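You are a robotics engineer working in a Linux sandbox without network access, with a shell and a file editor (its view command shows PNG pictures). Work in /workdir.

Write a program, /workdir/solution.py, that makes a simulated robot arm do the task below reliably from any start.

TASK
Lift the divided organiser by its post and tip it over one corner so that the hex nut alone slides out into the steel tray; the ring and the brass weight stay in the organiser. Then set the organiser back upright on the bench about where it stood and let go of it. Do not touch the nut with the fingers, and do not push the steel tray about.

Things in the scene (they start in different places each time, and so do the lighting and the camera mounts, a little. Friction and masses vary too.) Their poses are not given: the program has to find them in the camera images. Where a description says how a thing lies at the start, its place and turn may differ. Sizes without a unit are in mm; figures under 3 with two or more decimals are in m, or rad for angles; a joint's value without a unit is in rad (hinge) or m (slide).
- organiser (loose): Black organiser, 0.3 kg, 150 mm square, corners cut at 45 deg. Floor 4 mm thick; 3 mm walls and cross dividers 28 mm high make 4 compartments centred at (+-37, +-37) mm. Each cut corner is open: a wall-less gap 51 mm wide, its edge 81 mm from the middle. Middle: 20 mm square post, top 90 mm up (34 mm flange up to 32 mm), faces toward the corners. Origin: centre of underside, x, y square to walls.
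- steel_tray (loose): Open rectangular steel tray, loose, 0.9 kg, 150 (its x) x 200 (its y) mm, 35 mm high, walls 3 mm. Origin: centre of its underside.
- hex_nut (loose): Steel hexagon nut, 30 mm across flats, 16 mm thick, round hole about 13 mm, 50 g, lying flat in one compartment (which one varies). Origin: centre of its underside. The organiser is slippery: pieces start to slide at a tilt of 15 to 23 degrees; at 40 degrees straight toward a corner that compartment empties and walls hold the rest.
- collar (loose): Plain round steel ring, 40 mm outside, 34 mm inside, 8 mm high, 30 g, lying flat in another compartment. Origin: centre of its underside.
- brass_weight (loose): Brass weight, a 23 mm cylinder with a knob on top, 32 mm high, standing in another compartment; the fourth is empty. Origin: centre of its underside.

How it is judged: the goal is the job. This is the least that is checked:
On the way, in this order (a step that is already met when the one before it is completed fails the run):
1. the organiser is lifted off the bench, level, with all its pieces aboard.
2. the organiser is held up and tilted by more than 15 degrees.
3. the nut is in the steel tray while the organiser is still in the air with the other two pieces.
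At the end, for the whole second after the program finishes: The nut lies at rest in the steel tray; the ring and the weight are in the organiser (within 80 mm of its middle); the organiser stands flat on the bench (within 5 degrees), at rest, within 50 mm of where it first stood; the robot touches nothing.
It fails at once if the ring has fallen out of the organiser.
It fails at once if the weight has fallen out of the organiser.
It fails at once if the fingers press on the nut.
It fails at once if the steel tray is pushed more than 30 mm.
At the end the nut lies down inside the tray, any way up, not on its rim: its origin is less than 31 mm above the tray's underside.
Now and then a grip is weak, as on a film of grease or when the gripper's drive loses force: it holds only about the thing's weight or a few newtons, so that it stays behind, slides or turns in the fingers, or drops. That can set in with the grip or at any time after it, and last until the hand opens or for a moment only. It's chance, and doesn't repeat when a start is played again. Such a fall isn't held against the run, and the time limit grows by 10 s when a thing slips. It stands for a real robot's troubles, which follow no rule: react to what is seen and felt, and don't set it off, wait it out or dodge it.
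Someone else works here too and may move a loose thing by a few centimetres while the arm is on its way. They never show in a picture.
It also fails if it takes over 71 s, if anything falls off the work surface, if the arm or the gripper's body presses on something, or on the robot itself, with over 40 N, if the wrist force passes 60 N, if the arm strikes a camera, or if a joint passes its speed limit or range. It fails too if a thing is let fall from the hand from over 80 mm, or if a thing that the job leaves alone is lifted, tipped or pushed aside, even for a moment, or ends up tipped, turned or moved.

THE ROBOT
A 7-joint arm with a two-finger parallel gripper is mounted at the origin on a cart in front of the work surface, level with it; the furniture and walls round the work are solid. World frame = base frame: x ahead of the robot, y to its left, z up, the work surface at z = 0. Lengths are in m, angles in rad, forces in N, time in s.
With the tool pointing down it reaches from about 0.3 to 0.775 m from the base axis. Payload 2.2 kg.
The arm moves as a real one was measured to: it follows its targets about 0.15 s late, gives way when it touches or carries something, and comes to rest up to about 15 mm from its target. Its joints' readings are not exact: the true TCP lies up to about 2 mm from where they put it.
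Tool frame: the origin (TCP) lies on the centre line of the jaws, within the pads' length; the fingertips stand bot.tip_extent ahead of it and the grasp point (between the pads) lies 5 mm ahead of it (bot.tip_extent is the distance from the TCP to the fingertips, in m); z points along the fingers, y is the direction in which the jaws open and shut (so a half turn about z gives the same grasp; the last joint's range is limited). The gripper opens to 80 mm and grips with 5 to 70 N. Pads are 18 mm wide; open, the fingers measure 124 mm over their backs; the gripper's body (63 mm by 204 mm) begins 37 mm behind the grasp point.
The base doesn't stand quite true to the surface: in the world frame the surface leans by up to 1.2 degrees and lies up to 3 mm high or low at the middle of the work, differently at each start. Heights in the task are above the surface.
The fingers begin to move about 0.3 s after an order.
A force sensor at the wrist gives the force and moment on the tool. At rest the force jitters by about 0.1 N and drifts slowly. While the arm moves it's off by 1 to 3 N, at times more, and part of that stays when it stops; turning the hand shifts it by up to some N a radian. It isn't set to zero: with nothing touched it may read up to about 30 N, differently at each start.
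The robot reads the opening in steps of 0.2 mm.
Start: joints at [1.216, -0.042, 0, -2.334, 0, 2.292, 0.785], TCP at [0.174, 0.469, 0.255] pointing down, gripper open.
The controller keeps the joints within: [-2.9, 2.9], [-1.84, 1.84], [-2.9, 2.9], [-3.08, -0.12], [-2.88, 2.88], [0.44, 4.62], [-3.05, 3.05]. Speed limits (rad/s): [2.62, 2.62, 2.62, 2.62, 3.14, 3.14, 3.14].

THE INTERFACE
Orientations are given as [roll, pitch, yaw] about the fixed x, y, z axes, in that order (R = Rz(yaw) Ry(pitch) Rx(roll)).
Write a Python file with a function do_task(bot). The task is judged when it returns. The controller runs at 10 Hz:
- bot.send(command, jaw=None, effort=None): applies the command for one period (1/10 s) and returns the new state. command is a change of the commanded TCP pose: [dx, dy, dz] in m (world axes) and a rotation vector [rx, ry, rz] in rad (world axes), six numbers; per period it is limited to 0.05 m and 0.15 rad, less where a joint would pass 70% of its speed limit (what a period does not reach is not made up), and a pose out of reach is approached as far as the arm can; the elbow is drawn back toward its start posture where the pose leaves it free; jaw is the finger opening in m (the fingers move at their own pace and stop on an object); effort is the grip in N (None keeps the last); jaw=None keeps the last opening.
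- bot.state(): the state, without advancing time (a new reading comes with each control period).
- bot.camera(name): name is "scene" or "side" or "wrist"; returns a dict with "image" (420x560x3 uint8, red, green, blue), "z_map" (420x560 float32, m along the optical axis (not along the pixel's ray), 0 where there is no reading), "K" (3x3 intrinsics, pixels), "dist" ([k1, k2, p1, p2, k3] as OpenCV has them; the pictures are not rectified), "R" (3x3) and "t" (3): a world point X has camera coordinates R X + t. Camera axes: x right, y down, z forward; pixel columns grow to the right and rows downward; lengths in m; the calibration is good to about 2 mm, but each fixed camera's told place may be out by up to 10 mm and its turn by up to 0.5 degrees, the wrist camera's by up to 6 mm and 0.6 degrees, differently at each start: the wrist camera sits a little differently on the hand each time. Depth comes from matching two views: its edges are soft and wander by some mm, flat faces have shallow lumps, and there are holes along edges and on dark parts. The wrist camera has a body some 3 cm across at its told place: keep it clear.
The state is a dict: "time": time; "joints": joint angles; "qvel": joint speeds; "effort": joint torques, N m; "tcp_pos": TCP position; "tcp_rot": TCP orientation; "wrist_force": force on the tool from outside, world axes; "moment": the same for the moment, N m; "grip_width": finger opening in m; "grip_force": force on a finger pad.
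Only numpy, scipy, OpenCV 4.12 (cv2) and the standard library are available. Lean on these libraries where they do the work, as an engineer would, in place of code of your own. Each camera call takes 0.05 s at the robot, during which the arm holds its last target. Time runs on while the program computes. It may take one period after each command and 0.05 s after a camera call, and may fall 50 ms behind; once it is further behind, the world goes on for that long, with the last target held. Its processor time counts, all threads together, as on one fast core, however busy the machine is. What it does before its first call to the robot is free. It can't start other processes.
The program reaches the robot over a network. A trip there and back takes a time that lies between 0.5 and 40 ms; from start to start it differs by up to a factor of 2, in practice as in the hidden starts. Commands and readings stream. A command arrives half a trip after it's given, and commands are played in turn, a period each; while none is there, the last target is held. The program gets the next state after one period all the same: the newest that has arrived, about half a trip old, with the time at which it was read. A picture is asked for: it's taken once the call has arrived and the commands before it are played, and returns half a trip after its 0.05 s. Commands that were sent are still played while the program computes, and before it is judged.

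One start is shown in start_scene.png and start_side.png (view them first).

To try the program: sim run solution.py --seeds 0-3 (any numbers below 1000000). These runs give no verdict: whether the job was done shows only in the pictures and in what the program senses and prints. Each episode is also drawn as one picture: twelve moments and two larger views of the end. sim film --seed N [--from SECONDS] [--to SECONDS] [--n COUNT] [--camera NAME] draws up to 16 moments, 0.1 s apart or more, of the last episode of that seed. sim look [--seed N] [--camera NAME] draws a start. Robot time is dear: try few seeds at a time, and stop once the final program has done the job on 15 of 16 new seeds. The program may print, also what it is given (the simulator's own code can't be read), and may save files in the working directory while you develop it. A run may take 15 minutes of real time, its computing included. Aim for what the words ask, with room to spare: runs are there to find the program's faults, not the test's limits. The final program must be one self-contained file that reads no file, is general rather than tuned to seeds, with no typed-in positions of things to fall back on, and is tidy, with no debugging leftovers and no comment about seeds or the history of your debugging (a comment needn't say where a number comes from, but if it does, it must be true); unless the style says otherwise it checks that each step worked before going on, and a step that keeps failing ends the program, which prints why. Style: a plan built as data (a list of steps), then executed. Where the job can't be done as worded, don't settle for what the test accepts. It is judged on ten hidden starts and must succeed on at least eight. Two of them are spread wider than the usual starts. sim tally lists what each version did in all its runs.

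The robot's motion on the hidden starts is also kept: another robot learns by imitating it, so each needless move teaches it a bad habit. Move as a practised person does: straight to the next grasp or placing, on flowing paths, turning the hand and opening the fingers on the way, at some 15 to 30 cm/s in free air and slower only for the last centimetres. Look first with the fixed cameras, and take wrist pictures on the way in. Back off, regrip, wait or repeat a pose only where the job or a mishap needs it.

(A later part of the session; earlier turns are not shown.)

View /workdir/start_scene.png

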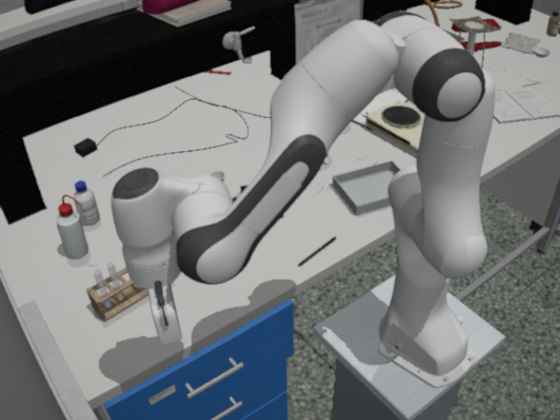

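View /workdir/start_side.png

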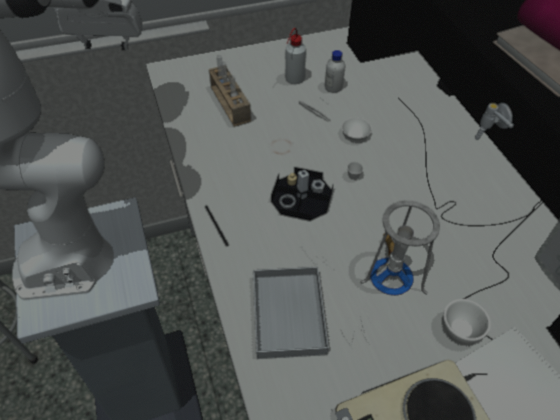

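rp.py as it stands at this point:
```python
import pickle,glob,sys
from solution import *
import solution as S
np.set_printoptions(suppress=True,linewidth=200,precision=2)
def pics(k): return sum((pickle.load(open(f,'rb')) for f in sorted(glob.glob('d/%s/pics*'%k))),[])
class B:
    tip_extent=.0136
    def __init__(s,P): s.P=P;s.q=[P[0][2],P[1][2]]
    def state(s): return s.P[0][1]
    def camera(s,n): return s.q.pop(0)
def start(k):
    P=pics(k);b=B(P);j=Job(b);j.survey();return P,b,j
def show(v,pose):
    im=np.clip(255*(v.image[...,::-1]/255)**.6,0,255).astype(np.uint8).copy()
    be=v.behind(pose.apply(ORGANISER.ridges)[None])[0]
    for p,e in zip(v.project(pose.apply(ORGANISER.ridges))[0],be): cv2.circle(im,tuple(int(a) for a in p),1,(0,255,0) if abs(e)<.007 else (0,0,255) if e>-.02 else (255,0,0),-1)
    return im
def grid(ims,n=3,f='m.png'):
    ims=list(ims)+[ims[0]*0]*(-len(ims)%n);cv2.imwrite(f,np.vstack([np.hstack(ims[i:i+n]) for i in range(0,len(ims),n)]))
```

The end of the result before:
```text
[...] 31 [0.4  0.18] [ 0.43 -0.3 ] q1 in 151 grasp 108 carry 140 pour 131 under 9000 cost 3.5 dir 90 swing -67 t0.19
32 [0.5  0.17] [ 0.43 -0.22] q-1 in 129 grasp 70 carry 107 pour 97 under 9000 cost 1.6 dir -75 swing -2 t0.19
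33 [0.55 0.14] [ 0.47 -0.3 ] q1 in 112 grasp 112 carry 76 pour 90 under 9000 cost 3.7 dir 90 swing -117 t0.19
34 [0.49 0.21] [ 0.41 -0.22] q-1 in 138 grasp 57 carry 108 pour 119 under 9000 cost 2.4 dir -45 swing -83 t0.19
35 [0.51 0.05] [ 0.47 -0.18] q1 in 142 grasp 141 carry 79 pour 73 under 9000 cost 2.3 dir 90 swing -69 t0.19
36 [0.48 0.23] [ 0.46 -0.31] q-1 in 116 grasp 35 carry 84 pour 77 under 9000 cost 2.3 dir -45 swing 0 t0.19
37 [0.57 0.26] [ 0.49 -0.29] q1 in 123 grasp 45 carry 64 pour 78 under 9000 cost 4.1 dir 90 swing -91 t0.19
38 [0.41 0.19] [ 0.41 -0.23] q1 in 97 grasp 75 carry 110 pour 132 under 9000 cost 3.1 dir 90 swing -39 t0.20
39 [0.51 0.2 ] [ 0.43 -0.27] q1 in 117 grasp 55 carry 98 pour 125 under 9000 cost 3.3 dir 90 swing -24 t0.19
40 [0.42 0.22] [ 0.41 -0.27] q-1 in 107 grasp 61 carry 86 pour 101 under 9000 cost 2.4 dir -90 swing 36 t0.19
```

```bash
cd /workdir; cat > t17.py <<'E'
from rp import *
P=pickle.load(open(sorted(glob.glob('d/st_*'))[13],'rb'));b=B(P);j=Job(b);j.survey();j.choose_grip();g=j.hand_for(j.organiser)
for s in np.linspace(0,1,8):
    d,i=j.clutter.query(j.arm.hand.toward(g.shifted(UP*HOVER),s).apply(HAND_BALLS[:,:3]));k=np.argmin(d-HAND_BALLS[:,3]);p=j.clutter.data[i[k]];print(s,d[k]-HAND_BALLS[k,3],p,len(j.clutter.query_ball_point(p,.02)))
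E
python3 t17.py; sed -n '/^class Arm/,$p' solution.py; awk 'length>120' solution.py
```

```text
0.0 0.04564857108267294 [0.28 0.53 0.29] 1
0.14285714285714285 0.013336489427504247 [0.28 0.53 0.29] 1
0.2857142857142857 0.04407751417770629 [0.28 0.53 0.29] 1
0.42857142857142855 0.10039717876572862 [0.28 0.53 0.29] 1
0.5714285714285714 0.143322292390542 [0.49 0.41 0.1 ] 12
0.7142857142857142 0.15147400781402232 [0.51 0.34 0.06] 15
0.8571428571428571 0.16124919101849605 [0.51 0.34 0.06] 15
1.0 0.18182710249368714 [0.51 0.34 0.06] 15
class Arm:
    """Moves the hand on smooth paths. A lead pose runs along straight legs; averaging it over a few
    periods rounds the corners, starts and stops, and a slowly learnt trim cancels the arm's sag."""
    SMOOTHING = 4
    MOST_TRIM = np.array([0.035] * 3 + [0.15] * 3)
    MOST_STEP = np.array([0.05, 0.15])

    def __init__(self, bot):
        self.bot, self.state = bot, bot.state()
        self.lead = self.aim = self.sent = self.expected = self.hand
        self.recent = deque([self.lead] * self.SMOOTHING, self.SMOOTHING)
        self.forces = deque([self.state["wrist_force"]], 8)
        self.trim, self.velocity = np.zeros(6), np.zeros(6)
        self.trimming = True
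        self.jaw = self.guard = None

    @property
    def hand(self):
        return Pose(np.array(self.state["tcp_pos"]), Rotation.from_euler("xyz", self.state["tcp_rot"]).as_matrix())

    @property
    def steady_force(self):
        return np.median(self.forces, axis=0)

    @property
    def jolt(self):
        return self.state["wrist_force"] - self.steady_force

    def tick(self, lead=None):
        """One control period."""
        self.lead = self.lead if lead is None else lead
        self.recent.append(self.lead)
        last_aim, last_time = self.aim, self.state["time"]
        self.aim = self.lead.moved(np.mean([self.lead.difference(pose) for pose in self.recent], axis=0))
        target = self.aim.moved(self.trim)
        command = self.sent.difference(target) / max(1.0, *(self.sent.gap(target) / self.MOST_STEP))
        self.state = self.bot.send(command, self.jaw, GRIP_FORCE)
        self.sent = self.sent.moved(command)
        self.forces.append(self.state["wrist_force"])

        self.follow_model(last_aim, self.state["time"] - last_time)
        if self.trimming:
            gain = np.interp(np.linalg.norm(self.velocity[:3]), [0.02, 0.09], [0.3, 0.05])
            self.trim = np.clip(self.trim + gain * self.hand.difference(self.expected),
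                                -self.MOST_TRIM, self.MOST_TRIM)
        if self.guard:
            self.guard()

    def follow_model(self, last_aim, elapsed):
        """Work out where an arm without friction or sag would be by now."""
        step, change = 0.02, np.zeros(6)
        start, end = self.expected.difference(last_aim), self.expected.difference(self.aim)
        for time_left in np.arange(round(elapsed / step))[::-1] * step:
            target = end + (start - end) * min(1.0, time_left / PERIOD)
            self.velocity += step * (target - change - LAG * self.velocity) / INERTIA
            change += step * self.velocity
        self.expected = self.expected.moved(change)

    def advance(self, goal, speed, rate=TURN_RATE):
        """One period along the leg to a goal; says whether the lead has got there."""
        periods = max(1, np.ceil(max(self.lead.gap(goal) / [speed, rate]) / PERIOD - 0.2))
        self.tick(self.lead.toward(goal, 1 / periods))
        return periods == 1

    def move(self, goal, speed, rate=TURN_RATE):
        while not self.advance(goal, speed, rate):
            pass

    def wait(self, condition, seconds):
        """Hold the lead until a condition is met; says whether it was."""
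        for _ in range(round(seconds / PERIOD)):
            if condition():
                return True
            self.tick()
        return condition()

    def settle(self, distance, seconds=1.5):
        return self.wait(lambda: (self.hand.gap(self.lead) < [distance, 0.04]).all(), seconds)

    def halt(self, at=None):
        """Drop the rest of the path and stop at a pose, by default the one last aimed at."""
        self.lead = self.aim if at is None else at
        self.recent.extend([self.lead] * self.SMOOTHING)

    def yaw_unwound(self):
        """The hand's yaw, with the whole turns that the last joint shows."""
        by_joint = np.pi / 4 + self.hand.bearing - self.state["joints"][6]
        return by_joint + wrap(self.hand.yaw - by_joint)


# ---------------------------------------------------------------- the job

def grip_on_post(quarters):
    """The organiser in the hand's frame, with the hand turned so many quarters from the nut's corner."""
    return Pose(UP * GRIP_HEIGHT, turn(UP * quarters * np.pi / 2) @ POINTING_DOWN).inverse()


class Job:
    """What is known of the scene, and the steps that act on it."""

    def __init__(self, bot):
        self.bot, self.arm = bot, Arm(bot)
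        self.mount = self.wrist_offset = None    # the wrist camera on the hand, as told, and its correction
        self.side_offset = np.zeros(3)           # the side camera's correction
        self.bench = self.bench_edge = self.clutter = None
        self.tray = self.empty_tray = None
        self.first_place = self.home = self.spot = None   # spot: where it is to be set down next
        self.organiser = self.held = None        # its pose in the world, and in the hand's frame
        self.holding = self.slipping = self.nut_seen = self.nut_out = False
        self.pour_yaw, self.tilt = None, 0.0

    # -- conditions

    def nut_aboard(self):
        return not self.nut_out

    def in_hand(self):
        return self.holding

    def tipped_in_hand(self):
        return self.holding and self.tilt > 0

    def standing(self):
        return self.bench.lean(self.organiser) < np.radians(3) and self.bench.height(self.organiser.p) < 0.012

    def unfinished(self):
        return not (self.nut_out and self.standing() and np.linalg.norm((self.organiser.p - self.home.p)[:2]) < 0.02)

    # -- seeing

    def wrist_view(self):
        """A wrist picture, the hand's pose in it, and its depth points without those on the fingers."""
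        picture = self.bot.camera("wrist")
        hand = Pose(picture["t"], picture["R"]).inverse() @ self.mount.inverse()
        view = View(picture, hand.R @ self.wrist_offset)
        inner, tip = self.arm.state["grip_width"] / 2, self.bot.tip_extent
        fingers = [box(-0.012, 0.012, side * (inner - 0.002), side * (inner + 0.03), -0.04, tip + 0.002)
                   for side in (1, -1)]
        return view, hand, view.cloud(4, cv2.dilate(view.silhouette(fingers, hand), np.ones((21, 21), np.uint8)) == 0)

    def look_for_organiser(self):
        """Update the loose organiser's pose from a wrist picture; says whether it was found."""
        view, _, cloud = self.wrist_view()
        height = self.bench.height(cloud)
        away = np.linalg.norm((cloud - self.organiser.p)[:, :2], axis=1)
        ground = height[(away > 0.1) & (away < 0.2) & (abs(height) < 0.025)]
        start = self.organiser
        if len(ground) > 100 and self.standing():
            start = self.bench.pose(start.p, start.yaw, np.median(ground))
        fit = fit_surface(view, cloud, start)
        if not trusted(fit):
            tall = cloud[(away < 0.13) & (abs(height - 0.1) < 0.04)]
            if len(tall) > 0:
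                tall = tall[self.clutter.query(tall)[0] > 0.025]
            if len(tall) < 10:
                return False
            top = np.median(tall[tall[:, 2] > np.percentile(tall[:, 2], 95) - 0.007], axis=0)
            fit = fit_round_post(view, cloud, top, (POST_TOP - FLOOR - 0.006, POST_TOP - FLOOR + 0.004), self.organiser)
        if not trusted(fit):
            return False
        self.organiser = fit.pose
        nut, hidden = nut_evidence(view, fit.pose)
        if nut.max() > NUT:
            self.organiser = fit.pose.spun(np.argmax(nut) * np.pi / 2)
            self.nut_seen, self.nut_out = True, False
        elif hidden[0] < 0.3 and nut[0] < NO_NUT:
            if self.nut_seen:
                self.nut_out = True
            else:
                self.organiser = fit.pose.spun(np.argmax(hidden) * np.pi / 2)
        return True

    def look_in_hand(self):
        """Update the organiser's pose in the hand, and whether the nut has left; says if it has slipped."""
        view, hand, cloud = self.wrist_view()
        expected = hand @ self.held
        fit = fit_surface(view, cloud, expected)
        if not trusted(fit):
            fit = fit_round_post(view, cloud, hand.apply(UP * GRASP_POINT), (0.045, 0.098), expected)
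        if not trusted(fit):
            return True
        self.organiser, self.held = fit.pose, hand.inverse() @ fit.pose
        if self.held.p[2] > POST_TOP + self.bot.tip_extent + 0.004:
            self.lose_hold()
        nut, hidden = nut_evidence(view, fit.pose)
        self.nut_out = self.nut_out or (nut[0] < NO_NUT and hidden[0] < 0.5)
        return (expected.gap(fit.pose) > [0.005, np.radians(5)]).any() or self.held.p[2] > GRIP_HEIGHT + 0.01

    def check_grip(self):
        """Look at the organiser in the hand. Once it slips it is only carried to where it can be put down."""
        if self.look_in_hand() and not self.slipping:
            raise Trouble("the organiser slipped in the fingers")

    def look_at_tray(self, view=None):
        """Follow the tray in a side picture; says whether it has been moved."""
        view = view or View(self.bot.camera("side"), self.side_offset)
        pose, gain = find_tray(view, self.bench, self.tray)
        if gain > 0.06:
            self.tray = pose.spun(np.pi * round((self.tray.yaw - pose.yaw) / np.pi))
        return gain > 0.06

    def align_side_camera(self, picture):
        """Shift all that the side camera saw so that it agrees with the wrist camera about the organiser."""
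        view = View(picture)
        fit = best(fit_outline(view, self.bench.pose(start.p, start.yaw)) for start in (self.first_place, self.organiser))
        offset = self.organiser.p - fit.pose.p
        if fit.match < 0.5 or np.linalg.norm(offset[:2]) > 0.03:
            offset = UP * self.bench.height(self.organiser.p)
        self.side_offset, self.bench = offset, self.bench.shifted(offset)
        self.tray, self.first_place = self.tray.shifted(offset), self.first_place.shifted(offset)
        self.clutter = cKDTree(self.clutter.data + offset)

    # -- feeling

    def lose_hold(self):
        self.holding, self.arm.guard = False, None
        last = self.arm.hand @ self.held
        self.organiser = self.bench.pose(last.p, last.yaw)
        raise Trouble("the organiser fell out of the fingers")

    def feel_grip(self):
        """Run every period while the organiser is held."""
        if self.arm.state["grip_width"] < POST_WIDTH - 0.005:
            self.lose_hold()
        if self.arm.state["grip_force"] < GRIP_FORCE / 3 and not self.slipping:
            raise Trouble("the grip has lost its force")

    # -- planning

    def hand_for(self, organiser):
        return organiser @ self.held.inverse()

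    def tipped(self, yaw, tilt, roll=0.0):
        """The organiser tipped toward `yaw`, its lip a little short of the tray's middle."""
        height = np.interp(tilt, [0, np.radians(15)], [CARRY_HEIGHT, LIP_HEIGHT]) + 0.026 * abs(roll) * np.sin(tilt)
        lip = self.bench.pose(self.tray.p - 0.028 * heading(yaw), yaw, height)
        return lip @ Pose(np.zeros(3), turn([0, tilt, 0]) @ turn([0, 0, roll])) @ Pose(-LIP * heading(0), np.eye(3))

    def crowding(self, hands):
        """A cost for hand poses that come near the clutter."""
        centres = np.array([hand.apply(HAND_BALLS[:, :3]) for hand in hands])
        room = (self.clutter.query(centres, distance_upper_bound=0.15)[0] - HAND_BALLS[:, 3]).min()
        return (max(0.0, 0.05 - room) / 0.015) ** 2

    def best_pour(self, held):
        """The cost and yaw of the easiest pour for a way of holding the organiser: little turning
        and travel, clear of the clutter, well within the arm's reach and its last joint's range."""
        grasp = self.organiser @ held.inverse()
        grasp_yaw = self.arm.yaw_unwound() + wrap(grasp.yaw - self.arm.hand.yaw)
        start = self.bench.pose(self.organiser.p, self.organiser.yaw, CARRY_HEIGHT) @ held.inverse()
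        options = []
        for outward in np.radians(np.arange(-120, 121, 15)):
            yaw = self.tray.bearing + outward
            swing = wrap(yaw - self.organiser.yaw)
            level, steep = (self.tipped(yaw, tilt) @ held.inverse() for tilt in (0.0, STEEPEST_TILT))
            last_joint = np.pi / 4 - grasp_yaw + np.array(
                [grasp.bearing, level.bearing - swing, self.tray.bearing - swing + 0.75 * outward])
            radius = np.linalg.norm(level.p[:2])
            turning, travel = abs(swing) / TURN_RATE, start.gap(level)[0] / FAST
            cost = (max(turning, travel) + 0.4 * (turning + travel)
                    + 2 * max(0.0, abs(outward) - np.pi / 2)
                    + 30 * max(0.0, abs(last_joint).max() - LAST_JOINT_RANGE, abs(swing) - 2.9)
                    + 100 * max(0.0, 0.35 - radius, radius - 0.7, self.bench_edge + ORGANISER_HALF - level.p[0])
                    + self.crowding([start.toward(level, share) for share in (0.25, 0.5, 0.75, 1)]
                                    + [level.toward(steep, 0.5), steep]))
            options.append((cost, yaw))
        return min(options)

    def choose_grip(self):
        """Grip with the nut toward one finger or the other, so that the organiser is tipped against a
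        pad and can't swing between them; across that only where clutter leaves no room."""
        def cost(quarters):
            held = grip_on_post(quarters)
            grasp = self.organiser @ held.inverse()
            return (0.6 * self.arm.lead.gap(grasp)[1] + self.crowding([grasp, grasp.shifted(UP * HOVER / 2)])
                    + self.best_pour(held)[0] + (0 if quarters else 5))
        self.held = grip_on_post(min((1, -1, 0), key=cost))

    def home_spot(self):
        """The place nearest to home where the organiser stands clear of the tray."""
        spots = self.home.p + at_height(square_grid(0.028, 0.004).reshape(-1, 2), 0.0)
        cost = (np.linalg.norm(spots - self.home.p, axis=1)
                + 5 * np.maximum(0, ORGANISER_RADIUS + 0.008 - outside_tray(self.tray, spots)))
        return self.bench.pose(spots[np.argmin(cost)], self.home.yaw)

    def nearest_spot(self):
        """The first clear place on the bench on the way home."""
        now, home = self.arm.lead @ self.held, self.home_spot()
        for share in np.linspace(0, 1, 21):
            spot = self.bench.pose(now.toward(home, share).p, now.yaw)
            room = min(outside_tray(self.tray, spot.p), self.clutter.query(spot.p + UP * WALL_TOP)[0],
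                       spot.p[0] - self.bench_edge)
            if room > ORGANISER_RADIUS + 0.015 and self.crowding([self.hand_for(spot)]) < 3:
                return spot
        return home

    # -- carrying

    def convey(self, goal, looks=()):
        """Carry the organiser to a pose. It is looked at in the periods `looks`, after a jolt, and
        all along once it slips; if it has come to hang low it is raised first."""
        arm, looked = self.arm, True
        for period in range(round(10 / PERIOD)):
            looked = period in looks or (not looked and (self.slipping or np.linalg.norm(arm.jolt) > 5))
            if looked:
                self.check_grip()
            now = arm.lead @ self.held
            too_low = LIP_HEIGHT - self.bench.height(now.p) + LIP * np.sin(self.bench.lean(now))
            if self.slipping and too_low > 0.008:
                arm.advance(arm.lead.shifted(UP * too_low), NEAR)
            elif arm.advance(self.hand_for(goal), FAST):
                return
        raise Trouble("the organiser did not get there")

    # -- steps

    def survey(self):
        side = View(self.bot.camera("side"))
        cloud = side.cloud(2)
        self.bench = Bench.fit(cloud[::2])
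        organiser = find_organiser(side, self.bench)
        self.tray, strength = find_tray(side, self.bench)
        if organiser.match < 0.5 or strength < 0.25:
            raise Trouble(f"the side camera does not show the {'organiser' if organiser.match < 0.5 else 'tray'}")
        self.empty_tray = tray_relief(side, self.tray)
        self.organiser = self.first_place = organiser.pose.spun(guess_nut_corner(side, organiser.pose))
        height = self.bench.height(cloud)
        self.bench_edge = np.percentile(cloud[(abs(height) < 0.008) & (cloud[:, 0] > BENCH_FROM), 0], 0.5)
        self.clutter = cKDTree(cloud[(height > 0.02) & (height < 0.35) & (cloud[:, 0] > self.bench_edge)
                                     & (np.linalg.norm((cloud - self.organiser.p)[:, :2], axis=1) > 0.1)
                                     & (outside_tray(self.tray, cloud) > 0.015)])
        wrist = View(self.bot.camera("wrist"))
        self.mount = self.arm.hand.inverse() @ wrist.pose
        self.wrist_offset = wrist_camera_offset(wrist, self.arm.hand, self.arm.state["grip_width"], self.bot.tip_extent)

    def reach(self):
        """Sweep in over the post and down round it, steering by wrist pictures on the way."""
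        arm = self.arm
        self.choose_grip()
        arm.jaw, arm.trimming = OPENING, True
        looks = deque([0.19, 0.12, 0.075, 0.0])  # at these distances of the hand from its grasp
        found, misses = False, 0
        for _ in range(round(10 / PERIOD)):
            grasp = self.hand_for(self.organiser)
            lead = grasp.inverse() @ arm.lead
            aside, above = np.linalg.norm(lead.p[:2]), -lead.p[2]
            lined_up = aside < 0.012 and arm.lead.gap(grasp)[1] < 0.15
            arrived = False
            if lined_up and (found or above > HOVER * 0.7):
                arrived = arm.advance(grasp, NEAR)
            elif above < HOVER * 0.55 and aside < 0.15:
                arm.advance(arm.lead.shifted(-grasp.axis * (HOVER * 0.7 - above)), NEAR)
            else:
                height = np.clip(above, HOVER * 0.6, HOVER) if aside < 0.08 else HOVER
                arm.advance(grasp.shifted(-grasp.axis * height), FAST)
            if arm.jolt @ -grasp.axis > 8:
                arm.halt(arm.hand)
                raise Trouble("the hand met something on the way to the post")
            if arrived:
                arm.settle(0.012)
            distance = arm.hand.gap(grasp)[0]
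            if arrived or distance < looks[0] or (lined_up and not found):
                while looks[0] > distance:
                    looks.popleft()
                before = self.organiser
                seen = self.look_for_organiser()
                found = found or seen
                misses += lined_up and not seen
                if misses > 4:
                    raise Trouble("the wrist camera does not show the organiser")
                shift, swing = before.gap(self.organiser)
                if swing > np.pi / 4:
                    self.choose_grip()
                elif arrived and seen and shift < 0.004:
                    return
                if shift > 0.025:
                    looks = deque([0.075, 0.0])
        raise Trouble("the hand did not get to the post")

    def grip(self):
        arm = self.arm
        if not self.nut_seen:
            raise Trouble("the nut is not seen in the organiser")
        arm.jaw = 0.0
        arm.move(self.hand_for(self.organiser), NEAR)
        arm.tick()
        picture = self.bot.camera("side")
        if self.home is None:
            self.align_side_camera(picture)
            self.home = self.bench.pose((self.first_place.p + self.organiser.p) / 2, self.organiser.yaw)
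        arm.tick()
        self.look_at_tray(View(picture, self.side_offset))
        arm.tick()
        self.pour_yaw = self.best_pour(self.held)[1]
        arm.wait(lambda: arm.state["grip_width"] < POST_WIDTH + 0.012, 1.5)
        arm.trimming = False
        arm.wait(lambda: arm.state["grip_force"] > GRIP_FORCE * 0.7, 0.6)
        width, force = arm.state["grip_width"], arm.state["grip_force"]
        if abs(width - POST_WIDTH) > 0.003 or force < GRIP_FORCE / 2:
            raise Trouble(f"no firm grip on the post ({width * 1000:.0f} mm, {force:.0f} N)")
        x, _, z = arm.hand.inverse().apply(self.organiser.p)
        self.held = Pose(np.array([x, 0.0, z]), self.held.R)  # the jaws centre the post
        self.holding, self.slipping = True, False

    def lift(self):
        arm = self.arm
        arm.guard, arm.trimming = self.feel_grip, True
        arm.trim[2] += SAG
        height = max(CARRY_HEIGHT, self.bench.height(self.organiser.p) + 0.035)
        arm.move(self.hand_for(self.bench.pose(self.organiser.p, self.organiser.yaw, height)), NEAR, 0.6)
        arm.tick()
        self.check_grip()

    def carry(self):
        for _ in range(TRIES):
            self.convey(self.tipped(self.pour_yaw, 0.0), looks=[5])
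            if not self.look_at_tray():
                return
            self.organiser = self.arm.lead @ self.held
            self.pour_yaw = self.best_pour(self.held)[1]
        raise Trouble("the tray does not keep its place")

    def pour(self):
        """Tip on until the nut has gone; one that catches on a wall is rocked loose at a steeper tilt."""
        step = POUR_RATE * PERIOD
        path = [(tilt, 0.0) for tilt in np.r_[np.radians([4, 8, 12]), np.arange(np.radians(15), POUR_TILT, step)]]
        path += [(POUR_TILT, 0.0)] * 9
        path += [(min(STEEPEST_TILT, POUR_TILT + k * step), 0.22 * np.sin(k * np.pi / 6)) for k in range(25)]
        for period, (self.tilt, roll) in enumerate(path):
            self.arm.tick(self.hand_for(self.tipped(self.pour_yaw, self.tilt, roll)))
            if period == 2 or (self.tilt > np.radians(30) and period % 2 == 0):
                self.check_grip()
            if self.nut_out:
                return
        raise Trouble("the nut does not slide out")

    def raise_lip(self):
        while self.tilt > np.radians(13):
            self.tilt -= np.radians(5)
            self.arm.tick(self.hand_for(self.tipped(self.pour_yaw, self.tilt)))
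        self.tilt = 0.0

    def carry_to(self, spot):
        """Bring the organiser over a place on the bench, levelling it on the first part of the way."""
        self.spot, now = spot, self.arm.lead @ self.held
        if np.linalg.norm((now.p - spot.p)[:2]) > 0.02:
            partway = now.toward(spot, 0.3)
            self.convey(self.bench.pose(partway.p, partway.yaw, CARRY_HEIGHT), looks=[1])
            self.convey(spot.shifted(UP * CARRY_HEIGHT))

    def bring_back(self):
        self.carry_to(self.home_spot())

    def take_stock(self):
        self.slipping = True
        self.check_grip()

    def carry_aside(self):
        self.carry_to(self.nearest_spot())

    def set_down(self):
        """Lower the organiser until the bench takes its weight, or until a slipping one is seen to stand."""
        arm = self.arm
        carried = arm.steady_force[2]
        for period in range(round(5 / PERIOD)):
            if period == 2 or (self.slipping and period % 2 == 0):
                self.slipping |= bool(self.look_in_hand())
                if self.slipping and self.bench.height(self.organiser.p) < 0.003:
                    return arm.halt(arm.hand)
            clearance = self.bench.height((arm.lead @ self.held).p)
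            speed = np.interp(clearance, [0.0, 0.01, 0.04], [TOUCH / 2, TOUCH, NEAR])
            arm.advance(self.hand_for(self.spot.shifted(UP * max(-0.025, clearance - speed * PERIOD))), FAST)
            height = self.bench.height((arm.hand @ self.held).p)
            if period <= 4 and height > 0.015:
                carried = arm.steady_force[2]
            support = arm.state["wrist_force"][2] - carried
            if support > 2.5 and height < 0.003:
                return arm.halt(arm.expected.toward(arm.aim, 0.5))
            if support > 12:
                return arm.halt(arm.hand)
        raise Trouble("the bench was not felt under the organiser")

    def let_go(self):
        arm = self.arm
        lead = arm.lead
        if self.holding:
            self.organiser = arm.hand @ self.held
        elif arm.state["grip_width"] < POST_WIDTH / 2:
            lead = lead.shifted(-0.015 * lead.axis)  # shut fingers may be resting on the post
        self.holding, self.tilt = False, 0.0
        arm.guard, arm.trimming, arm.jaw = None, False, OPENING
        arm.tick(lead)
        if not arm.wait(lambda: arm.state["grip_width"] > POST_WIDTH + 0.008, 2.0):
            raise Trouble("the fingers do not open")
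        arm.trimming = True

    def withdraw(self):
        self.arm.move(self.arm.lead.shifted(-self.arm.lead.axis * 0.065), NEAR)
        self.arm.settle(0.015)
        if not self.look_for_organiser():
            raise Trouble("the organiser is not seen after letting go")
        if self.unfinished():
            raise Trouble("the organiser does not stand in its place without the nut")

    def confirm_nut(self):
        view = View(self.bot.camera("side"), self.side_offset)
        self.look_at_tray(view)
        if (tray_relief(view, self.tray) - self.empty_tray).max() < 0.38:
            raise BeyondRepair("the nut has left the organiser but is not seen in the tray")

    def find_again(self):
        """Find the loose organiser: from where the hand is, else from higher up, else from the side."""
        arm = self.arm
        if self.look_for_organiser():
            return
        for from_side in (False, True):
            if from_side:
                side = View(self.bot.camera("side"), self.side_offset)
                fit = find_organiser(side, self.bench)
                if fit.match < 0.5:
                    break
                self.organiser = fit.pose
            lookout = self.bench.pose(self.organiser.p, arm.lead.yaw, GRIP_HEIGHT + 0.15)
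            arm.move(arm.lead.shifted(UP * max(0.0, lookout.p[2] - 0.05 - arm.lead.p[2])), FAST)
            arm.move(lookout @ Pose(np.zeros(3), POINTING_DOWN), FAST)
            arm.settle(0.02)
            if self.look_for_organiser():
                return
        raise Trouble("the organiser can't be found")


Step = namedtuple("Step", "name action when", defaults=[lambda job: True])

SURVEY = [Step("look over the bench", Job.survey)]
PLAN = [
    Step("reach for the post", Job.reach, Job.unfinished),
    Step("grip the post", Job.grip, Job.unfinished),
    Step("lift the organiser", Job.lift, Job.in_hand),
    Step("carry it to the tray", Job.carry, Job.nut_aboard),
    Step("tip the nut out", Job.pour, Job.nut_aboard),
    Step("raise the lip", Job.raise_lip, Job.tipped_in_hand),
    Step("bring the organiser back", Job.bring_back, Job.in_hand),
    Step("set it down", Job.set_down, Job.in_hand),
    Step("let go", Job.let_go),
    Step("withdraw", Job.withdraw),
    Step("confirm the nut is in the tray", Job.confirm_nut),
]
RECOVERY = [
    Step("see how the organiser hangs", Job.take_stock, Job.in_hand),
    Step("raise the lip", Job.raise_lip, Job.tipped_in_hand),
    Step("carry it to clear bench", Job.carry_aside, Job.in_hand),
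    Step("set it down", Job.set_down, Job.in_hand),
    Step("let go", Job.let_go),
    Step("find the organiser again", Job.find_again),
]


def do_task(bot):
    """Run the plan. After a mishap the organiser is put down and found again, and the plan starts over."""
    job, failures = Job(bot), Counter()
    steps, given_up = deque(SURVEY + PLAN), None
    while steps:
        step = steps.popleft()
        try:
            if step.when(job):
                step.action(job)
        except Trouble as trouble:
            print(f"{job.arm.state['time']:.1f} s, {step.name}: {trouble}")
            if given_up:
                break
            job.arm.halt()
            failures[step.name] += 1
            if isinstance(trouble, BeyondRepair) or failures[step.name] >= TRIES or job.arm.state["time"] > TIME_LIMIT:
                given_up = f"could not {step.name}: {trouble}"
                steps = deque(RECOVERY[:-1] if job.holding else [])
            else:
                steps = deque((SURVEY if step in SURVEY else RECOVERY) + PLAN)
    print(f"Stopped: {given_up}" if given_up else "Done: the nut is in the tray and the organiser is back.")
        fit = best(fit_outline(view, self.bench.pose(start.p, start.yaw)) for start in (self.first_place, self.organiser))
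```

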